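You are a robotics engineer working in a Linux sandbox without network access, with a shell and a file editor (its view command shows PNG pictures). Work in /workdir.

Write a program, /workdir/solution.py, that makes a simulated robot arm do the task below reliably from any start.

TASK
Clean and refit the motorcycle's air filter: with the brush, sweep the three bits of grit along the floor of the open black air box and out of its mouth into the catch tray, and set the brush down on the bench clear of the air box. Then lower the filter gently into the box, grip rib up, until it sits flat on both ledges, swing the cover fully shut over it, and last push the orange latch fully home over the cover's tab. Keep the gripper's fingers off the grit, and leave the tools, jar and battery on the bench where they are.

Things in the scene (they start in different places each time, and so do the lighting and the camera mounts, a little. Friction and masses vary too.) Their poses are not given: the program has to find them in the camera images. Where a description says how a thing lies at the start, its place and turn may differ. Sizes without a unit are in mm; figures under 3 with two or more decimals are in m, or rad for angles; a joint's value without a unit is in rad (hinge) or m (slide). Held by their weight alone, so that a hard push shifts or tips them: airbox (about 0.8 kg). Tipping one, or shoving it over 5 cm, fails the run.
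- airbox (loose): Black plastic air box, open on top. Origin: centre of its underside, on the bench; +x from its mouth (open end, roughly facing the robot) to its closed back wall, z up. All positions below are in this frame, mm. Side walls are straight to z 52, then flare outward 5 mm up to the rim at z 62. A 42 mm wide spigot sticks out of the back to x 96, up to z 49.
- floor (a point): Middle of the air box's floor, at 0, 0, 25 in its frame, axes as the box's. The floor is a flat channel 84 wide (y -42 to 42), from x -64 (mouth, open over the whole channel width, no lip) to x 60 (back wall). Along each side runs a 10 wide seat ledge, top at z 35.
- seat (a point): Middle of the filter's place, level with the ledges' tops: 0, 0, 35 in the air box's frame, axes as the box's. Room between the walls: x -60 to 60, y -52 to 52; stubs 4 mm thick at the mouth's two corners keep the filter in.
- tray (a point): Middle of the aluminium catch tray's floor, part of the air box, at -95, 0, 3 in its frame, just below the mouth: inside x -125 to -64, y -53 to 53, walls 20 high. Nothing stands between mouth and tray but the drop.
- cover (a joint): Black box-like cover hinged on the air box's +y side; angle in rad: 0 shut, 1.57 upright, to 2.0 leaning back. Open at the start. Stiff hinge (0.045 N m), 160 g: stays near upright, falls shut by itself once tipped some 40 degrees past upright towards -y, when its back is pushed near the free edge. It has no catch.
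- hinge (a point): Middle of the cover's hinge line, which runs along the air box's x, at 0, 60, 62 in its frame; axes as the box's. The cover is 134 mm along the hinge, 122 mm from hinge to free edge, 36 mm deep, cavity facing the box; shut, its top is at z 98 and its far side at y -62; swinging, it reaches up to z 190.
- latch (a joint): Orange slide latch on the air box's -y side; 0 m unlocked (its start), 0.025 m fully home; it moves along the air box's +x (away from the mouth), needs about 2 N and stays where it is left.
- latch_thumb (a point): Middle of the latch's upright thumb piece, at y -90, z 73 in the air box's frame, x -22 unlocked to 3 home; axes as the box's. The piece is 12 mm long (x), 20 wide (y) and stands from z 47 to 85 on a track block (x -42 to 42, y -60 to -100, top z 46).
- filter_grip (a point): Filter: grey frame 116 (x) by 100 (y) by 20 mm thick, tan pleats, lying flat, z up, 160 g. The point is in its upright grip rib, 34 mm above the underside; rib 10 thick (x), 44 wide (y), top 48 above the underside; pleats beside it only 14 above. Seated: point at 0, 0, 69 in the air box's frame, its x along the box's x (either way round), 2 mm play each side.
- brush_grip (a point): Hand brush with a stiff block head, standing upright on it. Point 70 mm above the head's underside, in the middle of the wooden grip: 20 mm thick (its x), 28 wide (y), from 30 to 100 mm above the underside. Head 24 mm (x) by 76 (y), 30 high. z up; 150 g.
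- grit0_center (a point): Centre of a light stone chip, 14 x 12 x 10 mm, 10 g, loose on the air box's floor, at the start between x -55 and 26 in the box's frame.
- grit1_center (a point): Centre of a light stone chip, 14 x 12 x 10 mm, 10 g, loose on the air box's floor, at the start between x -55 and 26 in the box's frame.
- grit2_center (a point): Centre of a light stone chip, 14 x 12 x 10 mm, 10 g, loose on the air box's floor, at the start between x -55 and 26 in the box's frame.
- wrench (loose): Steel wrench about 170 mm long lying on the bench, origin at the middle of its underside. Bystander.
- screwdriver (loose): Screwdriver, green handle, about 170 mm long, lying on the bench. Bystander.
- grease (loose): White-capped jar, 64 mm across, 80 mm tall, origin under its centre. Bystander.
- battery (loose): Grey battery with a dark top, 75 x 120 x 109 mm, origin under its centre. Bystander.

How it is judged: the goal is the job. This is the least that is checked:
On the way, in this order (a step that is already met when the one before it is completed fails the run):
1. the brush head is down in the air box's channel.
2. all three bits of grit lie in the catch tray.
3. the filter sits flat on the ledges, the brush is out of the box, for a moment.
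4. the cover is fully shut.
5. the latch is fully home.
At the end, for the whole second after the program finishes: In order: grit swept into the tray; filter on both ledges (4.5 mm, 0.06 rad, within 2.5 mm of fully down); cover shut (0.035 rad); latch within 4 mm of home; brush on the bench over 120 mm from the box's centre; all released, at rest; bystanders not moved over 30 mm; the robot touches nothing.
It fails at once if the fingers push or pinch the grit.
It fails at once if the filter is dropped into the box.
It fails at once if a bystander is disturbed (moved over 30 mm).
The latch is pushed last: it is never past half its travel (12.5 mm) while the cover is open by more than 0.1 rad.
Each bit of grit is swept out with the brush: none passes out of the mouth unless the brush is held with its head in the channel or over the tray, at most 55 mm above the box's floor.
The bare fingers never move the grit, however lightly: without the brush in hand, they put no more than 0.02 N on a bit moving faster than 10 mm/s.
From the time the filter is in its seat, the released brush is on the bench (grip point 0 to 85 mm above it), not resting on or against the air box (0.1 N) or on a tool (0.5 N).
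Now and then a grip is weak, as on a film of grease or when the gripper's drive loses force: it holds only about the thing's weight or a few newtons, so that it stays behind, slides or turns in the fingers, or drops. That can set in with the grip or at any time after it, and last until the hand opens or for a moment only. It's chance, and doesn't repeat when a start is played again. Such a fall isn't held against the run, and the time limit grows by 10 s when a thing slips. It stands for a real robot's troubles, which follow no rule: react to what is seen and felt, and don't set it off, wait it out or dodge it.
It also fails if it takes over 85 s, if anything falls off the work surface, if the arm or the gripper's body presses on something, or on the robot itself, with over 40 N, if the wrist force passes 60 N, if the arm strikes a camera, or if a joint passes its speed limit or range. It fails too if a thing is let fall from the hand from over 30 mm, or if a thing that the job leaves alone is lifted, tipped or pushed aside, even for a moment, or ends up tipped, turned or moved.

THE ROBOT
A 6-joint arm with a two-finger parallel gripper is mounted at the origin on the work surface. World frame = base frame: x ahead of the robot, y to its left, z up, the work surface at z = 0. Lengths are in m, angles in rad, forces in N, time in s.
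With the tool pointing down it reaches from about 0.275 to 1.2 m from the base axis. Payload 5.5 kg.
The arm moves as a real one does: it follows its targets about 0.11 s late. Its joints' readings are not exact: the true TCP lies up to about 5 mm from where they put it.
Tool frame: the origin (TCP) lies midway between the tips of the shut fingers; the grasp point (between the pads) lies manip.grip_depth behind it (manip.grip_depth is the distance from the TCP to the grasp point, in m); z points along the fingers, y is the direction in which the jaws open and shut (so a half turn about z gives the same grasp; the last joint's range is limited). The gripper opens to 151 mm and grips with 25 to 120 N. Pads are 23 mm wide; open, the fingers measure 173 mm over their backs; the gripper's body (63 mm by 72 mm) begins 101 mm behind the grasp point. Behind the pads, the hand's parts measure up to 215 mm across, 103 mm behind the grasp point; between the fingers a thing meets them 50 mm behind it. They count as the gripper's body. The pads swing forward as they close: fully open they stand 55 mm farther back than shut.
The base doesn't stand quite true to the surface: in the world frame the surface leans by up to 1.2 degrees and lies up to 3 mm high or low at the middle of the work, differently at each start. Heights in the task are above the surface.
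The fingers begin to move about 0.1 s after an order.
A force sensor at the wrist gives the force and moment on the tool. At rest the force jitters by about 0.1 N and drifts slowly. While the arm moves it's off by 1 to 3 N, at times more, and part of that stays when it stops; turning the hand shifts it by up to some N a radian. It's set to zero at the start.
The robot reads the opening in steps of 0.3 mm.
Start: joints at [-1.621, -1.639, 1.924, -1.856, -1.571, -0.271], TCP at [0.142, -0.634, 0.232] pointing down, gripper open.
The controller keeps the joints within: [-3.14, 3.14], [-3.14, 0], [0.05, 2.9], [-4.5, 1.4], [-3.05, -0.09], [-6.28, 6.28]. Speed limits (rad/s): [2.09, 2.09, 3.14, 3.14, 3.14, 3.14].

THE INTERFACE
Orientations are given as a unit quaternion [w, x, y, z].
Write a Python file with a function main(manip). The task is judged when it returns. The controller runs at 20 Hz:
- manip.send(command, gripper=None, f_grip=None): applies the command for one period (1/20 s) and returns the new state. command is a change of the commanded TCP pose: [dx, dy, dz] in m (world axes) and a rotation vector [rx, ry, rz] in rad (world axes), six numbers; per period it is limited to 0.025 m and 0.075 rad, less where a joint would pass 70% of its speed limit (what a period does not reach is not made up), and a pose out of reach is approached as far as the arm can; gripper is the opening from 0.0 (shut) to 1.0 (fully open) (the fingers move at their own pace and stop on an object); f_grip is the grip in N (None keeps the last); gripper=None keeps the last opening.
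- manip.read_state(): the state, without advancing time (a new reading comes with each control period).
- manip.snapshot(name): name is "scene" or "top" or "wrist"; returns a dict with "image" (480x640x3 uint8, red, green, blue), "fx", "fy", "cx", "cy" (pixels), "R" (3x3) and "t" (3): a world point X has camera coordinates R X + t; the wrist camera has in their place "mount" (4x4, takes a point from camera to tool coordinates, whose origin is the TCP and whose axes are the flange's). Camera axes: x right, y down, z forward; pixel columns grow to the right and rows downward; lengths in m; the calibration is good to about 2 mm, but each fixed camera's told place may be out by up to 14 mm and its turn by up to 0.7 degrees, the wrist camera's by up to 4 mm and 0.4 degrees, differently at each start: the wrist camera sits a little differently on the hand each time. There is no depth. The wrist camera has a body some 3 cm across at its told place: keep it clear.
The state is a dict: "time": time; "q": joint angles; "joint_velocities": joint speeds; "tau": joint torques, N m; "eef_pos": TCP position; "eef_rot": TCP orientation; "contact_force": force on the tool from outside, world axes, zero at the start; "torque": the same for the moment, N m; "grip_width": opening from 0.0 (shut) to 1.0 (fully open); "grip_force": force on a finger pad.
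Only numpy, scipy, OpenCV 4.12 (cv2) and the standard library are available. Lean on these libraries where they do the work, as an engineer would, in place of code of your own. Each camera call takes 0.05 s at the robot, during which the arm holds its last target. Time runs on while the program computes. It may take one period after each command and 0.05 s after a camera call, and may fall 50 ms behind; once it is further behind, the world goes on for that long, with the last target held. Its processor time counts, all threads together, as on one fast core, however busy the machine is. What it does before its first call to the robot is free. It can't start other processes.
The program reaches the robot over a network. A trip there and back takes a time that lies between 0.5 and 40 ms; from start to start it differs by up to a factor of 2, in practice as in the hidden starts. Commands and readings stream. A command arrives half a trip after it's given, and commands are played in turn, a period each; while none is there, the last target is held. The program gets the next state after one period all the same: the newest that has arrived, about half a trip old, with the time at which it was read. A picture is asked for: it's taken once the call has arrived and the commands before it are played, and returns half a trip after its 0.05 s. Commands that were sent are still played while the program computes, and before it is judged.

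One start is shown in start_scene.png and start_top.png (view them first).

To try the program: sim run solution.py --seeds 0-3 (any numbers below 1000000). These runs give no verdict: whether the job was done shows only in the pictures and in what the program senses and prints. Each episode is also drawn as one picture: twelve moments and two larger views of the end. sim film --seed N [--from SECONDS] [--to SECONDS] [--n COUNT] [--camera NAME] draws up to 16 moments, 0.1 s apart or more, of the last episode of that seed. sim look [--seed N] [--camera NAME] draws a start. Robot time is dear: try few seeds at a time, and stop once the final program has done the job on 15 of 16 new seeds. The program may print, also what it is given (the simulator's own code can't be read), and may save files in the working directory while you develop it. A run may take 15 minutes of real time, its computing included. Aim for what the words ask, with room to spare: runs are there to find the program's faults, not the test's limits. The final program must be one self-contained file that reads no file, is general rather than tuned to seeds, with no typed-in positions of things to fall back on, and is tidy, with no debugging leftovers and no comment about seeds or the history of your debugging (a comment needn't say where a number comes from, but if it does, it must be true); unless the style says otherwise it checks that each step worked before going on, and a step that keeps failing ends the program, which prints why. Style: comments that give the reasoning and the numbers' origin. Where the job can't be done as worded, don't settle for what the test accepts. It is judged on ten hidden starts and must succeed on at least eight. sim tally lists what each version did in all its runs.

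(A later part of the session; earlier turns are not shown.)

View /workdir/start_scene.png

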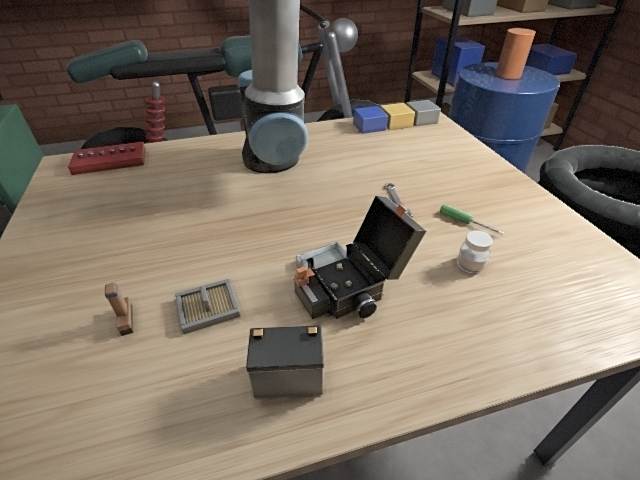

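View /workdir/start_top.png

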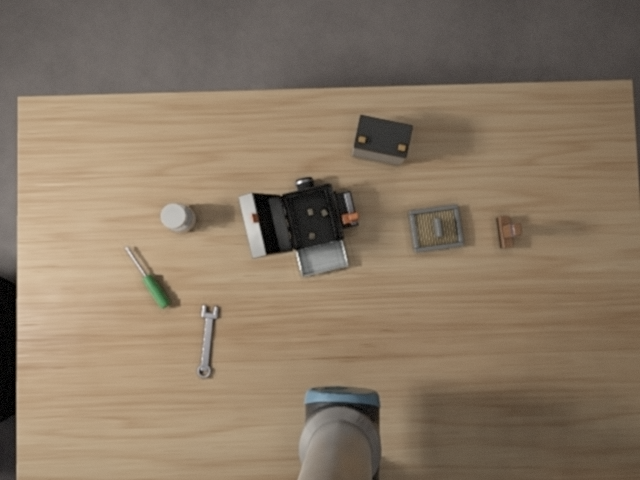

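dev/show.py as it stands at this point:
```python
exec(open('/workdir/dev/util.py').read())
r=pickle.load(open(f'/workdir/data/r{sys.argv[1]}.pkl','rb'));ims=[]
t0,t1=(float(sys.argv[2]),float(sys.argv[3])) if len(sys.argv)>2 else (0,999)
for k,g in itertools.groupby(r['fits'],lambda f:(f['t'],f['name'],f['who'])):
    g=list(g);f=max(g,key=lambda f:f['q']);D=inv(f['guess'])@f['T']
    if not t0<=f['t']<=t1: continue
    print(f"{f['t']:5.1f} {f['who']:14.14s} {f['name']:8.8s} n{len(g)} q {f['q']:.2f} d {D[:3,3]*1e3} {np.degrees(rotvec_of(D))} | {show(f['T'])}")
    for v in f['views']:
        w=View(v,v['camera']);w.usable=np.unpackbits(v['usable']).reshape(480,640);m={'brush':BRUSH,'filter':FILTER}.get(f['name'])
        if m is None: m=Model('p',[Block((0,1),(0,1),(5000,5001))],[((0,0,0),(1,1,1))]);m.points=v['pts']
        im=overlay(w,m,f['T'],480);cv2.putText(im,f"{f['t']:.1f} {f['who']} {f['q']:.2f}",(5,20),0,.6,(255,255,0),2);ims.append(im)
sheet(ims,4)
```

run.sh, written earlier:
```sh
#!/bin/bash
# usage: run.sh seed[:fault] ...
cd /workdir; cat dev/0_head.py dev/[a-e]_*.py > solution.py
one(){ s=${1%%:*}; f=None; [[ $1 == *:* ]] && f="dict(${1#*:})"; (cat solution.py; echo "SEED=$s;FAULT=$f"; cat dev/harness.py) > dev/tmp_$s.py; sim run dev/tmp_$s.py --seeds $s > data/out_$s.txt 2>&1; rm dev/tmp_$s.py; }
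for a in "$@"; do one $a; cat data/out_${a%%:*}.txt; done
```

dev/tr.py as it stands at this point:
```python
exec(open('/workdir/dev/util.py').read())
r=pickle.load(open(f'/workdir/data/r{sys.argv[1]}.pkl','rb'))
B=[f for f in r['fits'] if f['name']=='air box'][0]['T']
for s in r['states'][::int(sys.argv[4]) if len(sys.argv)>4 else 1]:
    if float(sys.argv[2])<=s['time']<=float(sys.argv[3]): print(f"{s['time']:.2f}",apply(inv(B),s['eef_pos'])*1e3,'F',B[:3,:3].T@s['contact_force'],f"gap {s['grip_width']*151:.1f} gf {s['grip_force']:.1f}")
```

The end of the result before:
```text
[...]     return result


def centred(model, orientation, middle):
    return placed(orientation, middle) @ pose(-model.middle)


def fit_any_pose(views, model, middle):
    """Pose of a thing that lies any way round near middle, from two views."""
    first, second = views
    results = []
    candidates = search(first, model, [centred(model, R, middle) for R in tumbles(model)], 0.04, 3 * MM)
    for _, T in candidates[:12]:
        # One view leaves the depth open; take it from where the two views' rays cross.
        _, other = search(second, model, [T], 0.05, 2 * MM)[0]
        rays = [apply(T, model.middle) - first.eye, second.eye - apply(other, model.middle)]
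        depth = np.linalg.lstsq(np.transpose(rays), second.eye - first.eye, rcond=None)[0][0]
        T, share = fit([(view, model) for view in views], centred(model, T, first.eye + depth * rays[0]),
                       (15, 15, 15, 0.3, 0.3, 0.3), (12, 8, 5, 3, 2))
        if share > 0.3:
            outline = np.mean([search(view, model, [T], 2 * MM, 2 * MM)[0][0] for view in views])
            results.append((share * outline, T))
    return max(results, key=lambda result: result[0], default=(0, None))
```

```bash
cd /workdir && cat dev/harness.py dev/util.py; dev/run.sh 301:stop=42 ; python3 dev/show.py 301; ls data/*.pkl | head -30
```

View /workdir/m.png

```text


import pickle, traceback, sys
np.set_printoptions(precision=2,suppress=True,linewidth=160)
_main,_fit=main,fit
REC=dict(states=[],fits=[],shots=[])
def _now(): return REC['states'][-1]['time'] if REC['states'] else 0
def fit(sights,guess,*a,**k):
    T,q=_fit(sights,guess,*a,**k);D=inv(guess)@T
    f=sys._getframe(1)
    while f.f_code.co_name in('<genexpr>','best_fit','<listcomp>'): f=f.f_back
    REC['fits'].append(dict(t=_now(),who=f.f_code.co_name,name=sights[0][1].name,T=T,q=q,guess=guess,views=[dict(image=v.image,usable=np.packbits(v.usable),camera=v.camera,fx=v.focal[0],fy=v.focal[1],cx=v.centre[0],cy=v.centre[1],pts=m.points) for v,m in sights]))
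    return T,q
if FAULT and FAULT.get('hook'):
    _g=grit_on_floor
    def grit_on_floor(v,b):
        r=_g(v,b);return r+[np.array([[37.,0]])] if _now()<7 else r
class Wrap:
    def __init__(s,m): s.m=m;s.grip_depth=m.grip_depth;s.n=0;s.f=dict(FAULT) if FAULT else None
    def read_state(s): return s.m.read_state()
    def send(s,c,g=None,f=None):
        if s.f and 'gap' in s.f and REC['states']:
            st=REC['states'][-1]
            if 't0' not in s.f and st['grip_force']>10 and abs(st['grip_width']*151-s.f['gap'])<3: s.f['t0']=st['time']
            if 't0' in s.f and 0<=st['time']-s.f['t0']-s.f['after']<s.f.get('dur',.45): g=(s.f['gap']+s.f.get('by',6))/151
        if s.f and _now()>s.f.get('stop',999): raise Failure('dev stop')
        st=s.m.send(c,g,f);REC['states'].append(dict(st,cmd=c,g=g));return st
    def snapshot(s,n):
        v=s.m.snapshot(n);REC['shots'].append(dict(v,name=n,state=s.m.read_state()));return v
def main(manip):
    try: _main(Wrap(manip))
    except Exception: print(traceback.format_exc())
    finally:
        F=np.array([np.linalg.norm(s['contact_force']) for s in REC['states']])
        print('peaks',[(round(REC['states'][i]['time'],1),round(F[i])) for i in range(len(F)) if F[i]>8 and F[i]==F[max(0,i-10):i+10].max()])
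        B=[f['T'] for f in REC['fits'] if f['name']=='air box' and f['q']>.7]
        if B: D=inv(B[0])@B[-1];print('box moved',D[:3,3]*1e3,round(np.degrees(yaw_of(D)),1))
        print('end',_now());pickle.dump(REC,open(f'data/r{SEED}.pkl','wb'))
import pickle,time,sys
for f in ('a_geom','b_models','c_vision'): exec(open(f'/workdir/dev/{f}.py').read())
np.set_printoptions(precision=2,suppress=True,linewidth=160)
def tool(s):
    q=s['eef_rot'];return pose(s['eef_pos'],Rotation.from_quat([*q[1:],q[0]]).as_rotvec())
def fixed(s):
    T=np.eye(4);T[:3,:3]=s['R'];T[:3,3]=s['t'];return View(s,inv(T))
def show(T): return f"{T[:3,3]*1e3} yaw {np.degrees(yaw_of(T)):.2f} tilt {np.degrees(T[:2,2])}"
def overlay(view,model,T,size=640):
    eye=apply(inv(T),view.eye);seen=np.ones(len(model.points),bool)
    for b in model.blocks: seen&=~b.hides(model.points,eye)
    px=view.project(apply(T,model.points));c=(px.min(0)+px.max(0))/2;h=(px.max(0)-px.min(0)).max()/2+15;k=size/2/h
    im=view.image.copy();im[view.usable==0,2]=160
    im=cv2.warpAffine(im,np.c_[np.eye(2)*k,size/2-k*c],(size,size),flags=cv2.INTER_CUBIC)
    for p in px[seen]: cv2.circle(im,tuple(np.round((p-c)*k+size/2).astype(int).tolist()),1,(0,255,0),-1)
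    return im
def sheet(ims,n=3,f='/workdir/m.png'):
    ims=list(ims)
    while len(ims)%n: ims.append(ims[0]*0)
    cv2.imwrite(f,np.vstack([np.hstack(ims[i:i+n]) for i in range(0,len(ims),n)])[...,::-1])
seed 301: ran (43.35 s, 0.74 s of it while the program computed)
  peaks (forces smoothed over 0.04 s; joint_speed as a share of its limit): {'wrist_N': 14.3, 'joint_speed': 0.4}
  printed:
      4.2 s  locate box: done
     23.9 s  sweep grit: the brush has moved in the fingers
     34.2 s  sweep grit: the brush has moved in the fingers
    Stopped: dev stop.
    peaks [(19.9, 9), (38.0, 17)]
    box moved [0.62 0.58 0.05] 0.2
    end 42.0333
seed 301 drawn, picture: /workdir/pics/film_33_301.png
1 run
  1.7 calibrate_came fingerti n4 q 0.92 d [-0.04 -3.59 -1.96] [ 0.01  0.02 -0.06] | [-2.54 -1.09 -1.96] yaw -0.06 tilt [ 0.02 -0.01]
  4.2 locate_box     air box  n3 q 1.00 d [ 0.61 -0.23 -1.37] [ 0.17  0.28 -0.66] | [568.35 -96.18  -1.37] yaw 14.24 tilt [ 0.31 -0.1 ]
  6.1 locate         brush    n1 q 0.83 d [-0.27  1.29  0.25] [-0.01  0.2  -0.12] | [ 407.73 -270.63   -0.58] yaw -51.78 tilt [ 0.44 -0.25]
  9.9 brush_in_hand  brush    n1 q 0.69 d [-0.16  0.55 -0.01] [-0.05  0.01  0.03] | [ 408.76 -270.39  124.19] yaw -51.75 tilt [ 0.48 -0.22]
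 12.1 brush_in_hand  brush    n1 q 0.81 d [-0.25  0.43  0.01] [-0.07  0.    0.02] | [613.62 -84.84  70.17] yaw 14.22 tilt [ 0.34 -0.1 ]
 12.1 track_box      air box  n1 q 0.92 d [0.62 0.58 0.05] [0.   0.01 0.17] | [568.81 -95.47  -1.33] yaw 14.40 tilt [ 0.32 -0.1 ]
 24.6 brush_in_hand  brush    n1 q 0.65 d [-0.22  0.63 -0.  ] [-0.06  0.01  0.03] | [ 395.19 -140.24  125.02] yaw 14.40 tilt [ 0.33 -0.1 ]
 29.7 locate         brush    n1 q 0.82 d [ 0.56 -0.43  1.65] [-0.08  0.18 -0.73] | [ 395.49 -141.99    1.23] yaw 13.67 tilt [0.48 0.02]
 33.6 brush_in_hand  brush    n1 q 0.61 d [-0.27  1.32 -0.01] [0.06 0.02 0.  ] | [ 395.67 -141.06  124.56] yaw 13.68 tilt [ 0.51 -0.03]
 34.9 brush_in_hand  brush    n1 q 0.60 d [-0.29  1.33 -0.01] [0.05 0.02 0.01] | [ 395.1  -140.42  124.49] yaw 14.40 tilt [ 0.32 -0.1 ]
 40.0 locate         brush    n1 q 0.79 d [-0.76  1.63  1.27] [-0.12  0.32 -0.5 ] | [ 395.27 -140.02    0.85] yaw 13.91 tilt [0.6 0.1]
data/C0.pkl
data/old1.pkl
data/old2.pkl
data/old4.pkl
data/old5.pkl
data/old6.pkl
data/old7.pkl
data/old7b.pkl
data/p0_0.pkl
data/p1.pkl
data/p1_T.pkl
data/r0.pkl
data/r1.pkl
data/r107.pkl
data/r130.pkl
data/r2.pkl
data/r200.pkl
data/r202.pkl
data/r203.pkl
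data/r3.pkl
data/r301.pkl
data/r4.pkl
data/r5.pkl
data/r6.pkl
data/r7.pkl
```

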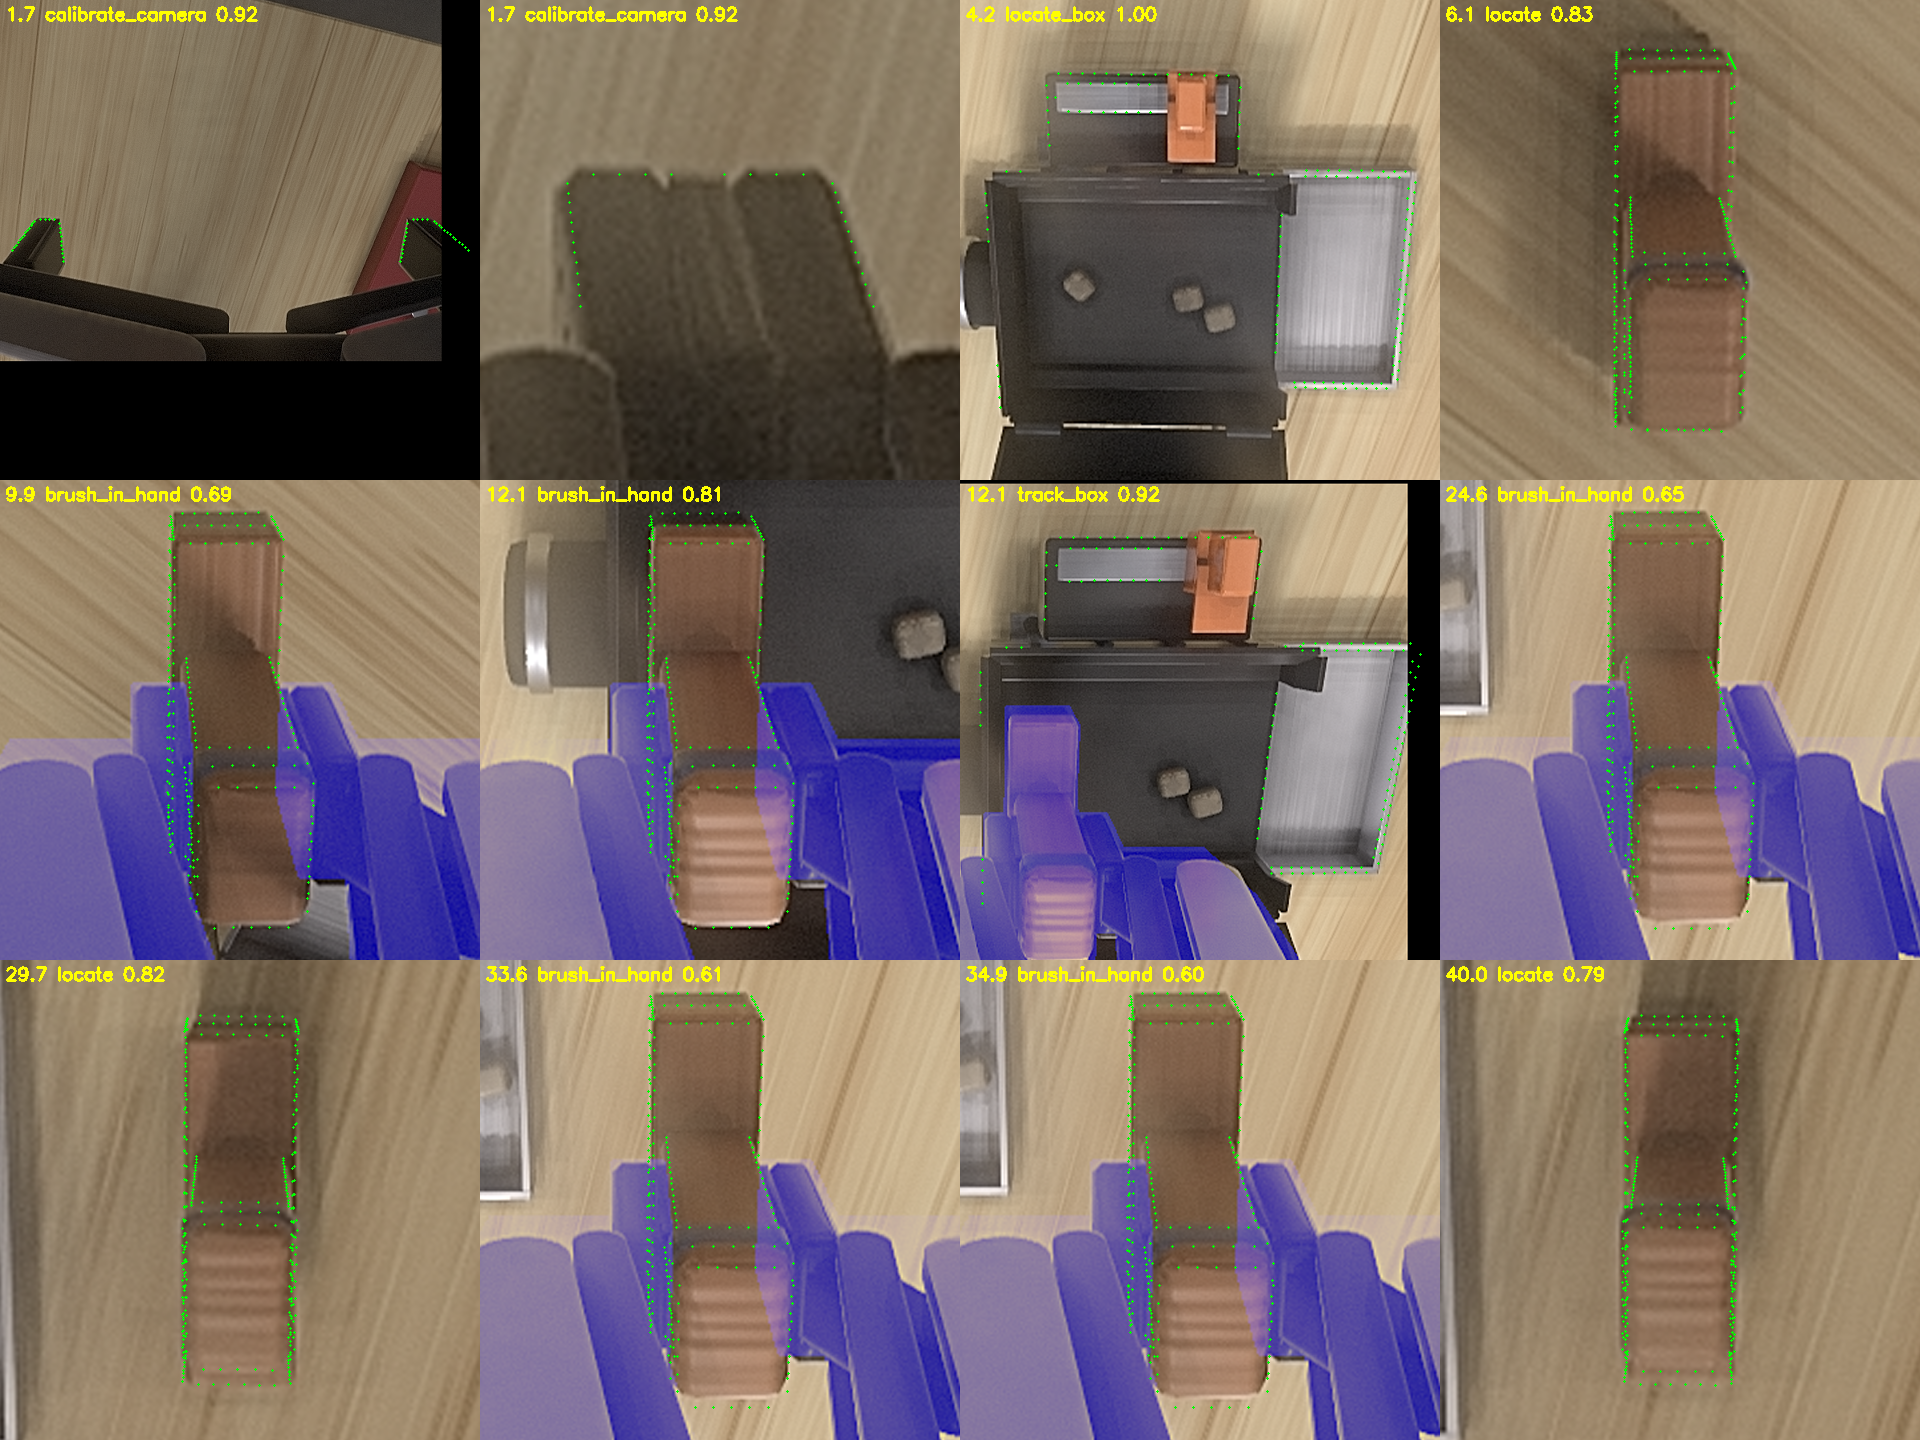

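```bash
cd /workdir && cat > dev/t_band.py <<'E'
exec(open('/workdir/dev/util.py').read())
src=open('/workdir/dev/d_robot.py').read();exec(src)
import glob
for f in sorted(glob.glob('data/r*.pkl')):
    r=pickle.load(open(f,'rb'));o=[]
    for x in r['fits']:
        if x['who']=='brush_in_hand':
            v=x['views'][0];w=View(v,v['camera']);T=x['guess']
            heights=np.arange(35,110,.5)
            grid=np.array([[(a,-14,z) for a in range(-5,6)] for z in heights])*MM
            red,_,blue=sample(w.image,w.project(apply(T,grid))).mean(1).T+8
            b=np.log(blue/red);b-=np.median(b);h=heights[b.argmax()]
            off=np.abs(heights-h)>11
            o.append(f"{b.max():.2f}/{b[off].max():.2f}@{heights[b>.85*b.max()].min():.0f},{heights[b>.5*b.max()].min():.0f} h{head_offset(w,T):.0f}")
    print(f[5:],' | '.join(o))
    print('     ',{k:round(min(max(y['q'] for y in r['fits'] if y['t']==x['t'] and y['who']==k) for x in r['fits'] if x['who']==k),2).item() for k in {x['who'] for x in r['fits']}})
E
python3 dev/t_band.py
```

```text
r0.pkl 
      {'calibrate_camera': 0.95}
r1.pkl 
      {'check_grip': 0.63, 'locate_box': 0.99, 'locate': 0.83, 'seat_filter': 0.94, 'track_box': 0.92, 'latch_travel': 0.69, 'calibrate_camera': 0.96, 'cover_is_shut': 0.28}
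r107.pkl 
      {'check_grip': 0.66, 'locate_box': 1.0, 'locate': 0.83, 'track_box': 0.97, 'calibrate_camera': 0.99}
r130.pkl 
      {'check_grip': 0.58, 'locate_box': 1.0, 'shut_cover': 1.0, 'locate': 0.78, 'seat_filter': 0.82, 'track_box': 0.94, 'calibrate_camera': 0.97, 'filter_in_hand': 0.83}
r2.pkl 
      {'check_grip': 0.67, 'locate_box': 0.99, 'shut_cover': 0.95, 'locate': 0.84, 'seat_filter': 0.91, 'track_box': 0.87, 'latch_travel': 0.96, 'calibrate_camera': 0.96, 'filter_in_hand': 0.81}
r200.pkl 
      {'check_grip': 0.67, 'locate_box': 1.0, 'locate': 0.8, 'track_box': 0.97, 'calibrate_camera': 0.99}
r202.pkl 
      {'check_grip': 0.68, 'locate_box': 0.91, 'locate': 0.79, 'track_box': 0.96, 'calibrate_camera': 0.95, 'filter_in_hand': 0.89}
r203.pkl 
      {'check_grip': 0.68, 'locate_box': 1.0, 'locate': 0.87, 'track_box': 0.92, 'calibrate_camera': 0.99}
r3.pkl 
      {'check_grip': 0.56, 'locate_box': 0.99, 'shut_cover': 0.99, 'locate': 0.83, 'seat_filter': 0.95, 'track_box': 0.84, 'latch_travel': 1.0, 'calibrate_camera': 0.97, 'filter_in_hand': 0.76}
r301.pkl 0.38/0.04@89,87 h0 | 0.52/0.09@89,88 h-3 | 0.35/0.04@89,86 h-0 | 0.32/0.03@88,86 h0 | 0.33/0.04@88,86 h0
      {'locate_box': 1.0, 'locate': 0.79, 'track_box': 0.92, 'brush_in_hand': 0.6, 'calibrate_camera': 0.92}
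r4.pkl 
      {'check_grip': 0.28, 'locate_box': 1.0, 'shut_cover': 0.85, 'locate': 0.75, 'seat_filter': 0.87, 'track_box': 0.87, 'latch_travel': 1.0, 'calibrate_camera': 0.96, 'fit_any_pose': 0.78, 'filter_in_hand': 0.74}
r5.pkl 
      {'check_grip': 0.61, 'locate_box': 0.97, 'shut_cover': 0.99, 'locate': 0.85, 'seat_filter': 0.95, 'track_box': 0.89, 'latch_travel': 0.92, 'calibrate_camera': 0.95, 'filter_in_hand': 0.8}
r6.pkl 
      {'check_grip': 0.66, 'locate_box': 1.0, 'shut_cover': 0.86, 'locate': 0.72, 'seat_filter': 0.96, 'track_box': 0.92, 'latch_travel': 1.0, 'calibrate_camera': 0.96, 'filter_in_hand': 0.78}
r7.pkl 
      {'check_grip': 0.54, 'locate_box': 1.0, 'shut_cover': 1.0, 'locate': 0.78, 'seat_filter': 0.9, 'track_box': 0.92, 'calibrate_camera': 0.93, 'fit_any_pose': 0.82, 'filter_in_hand': 0.79}
```

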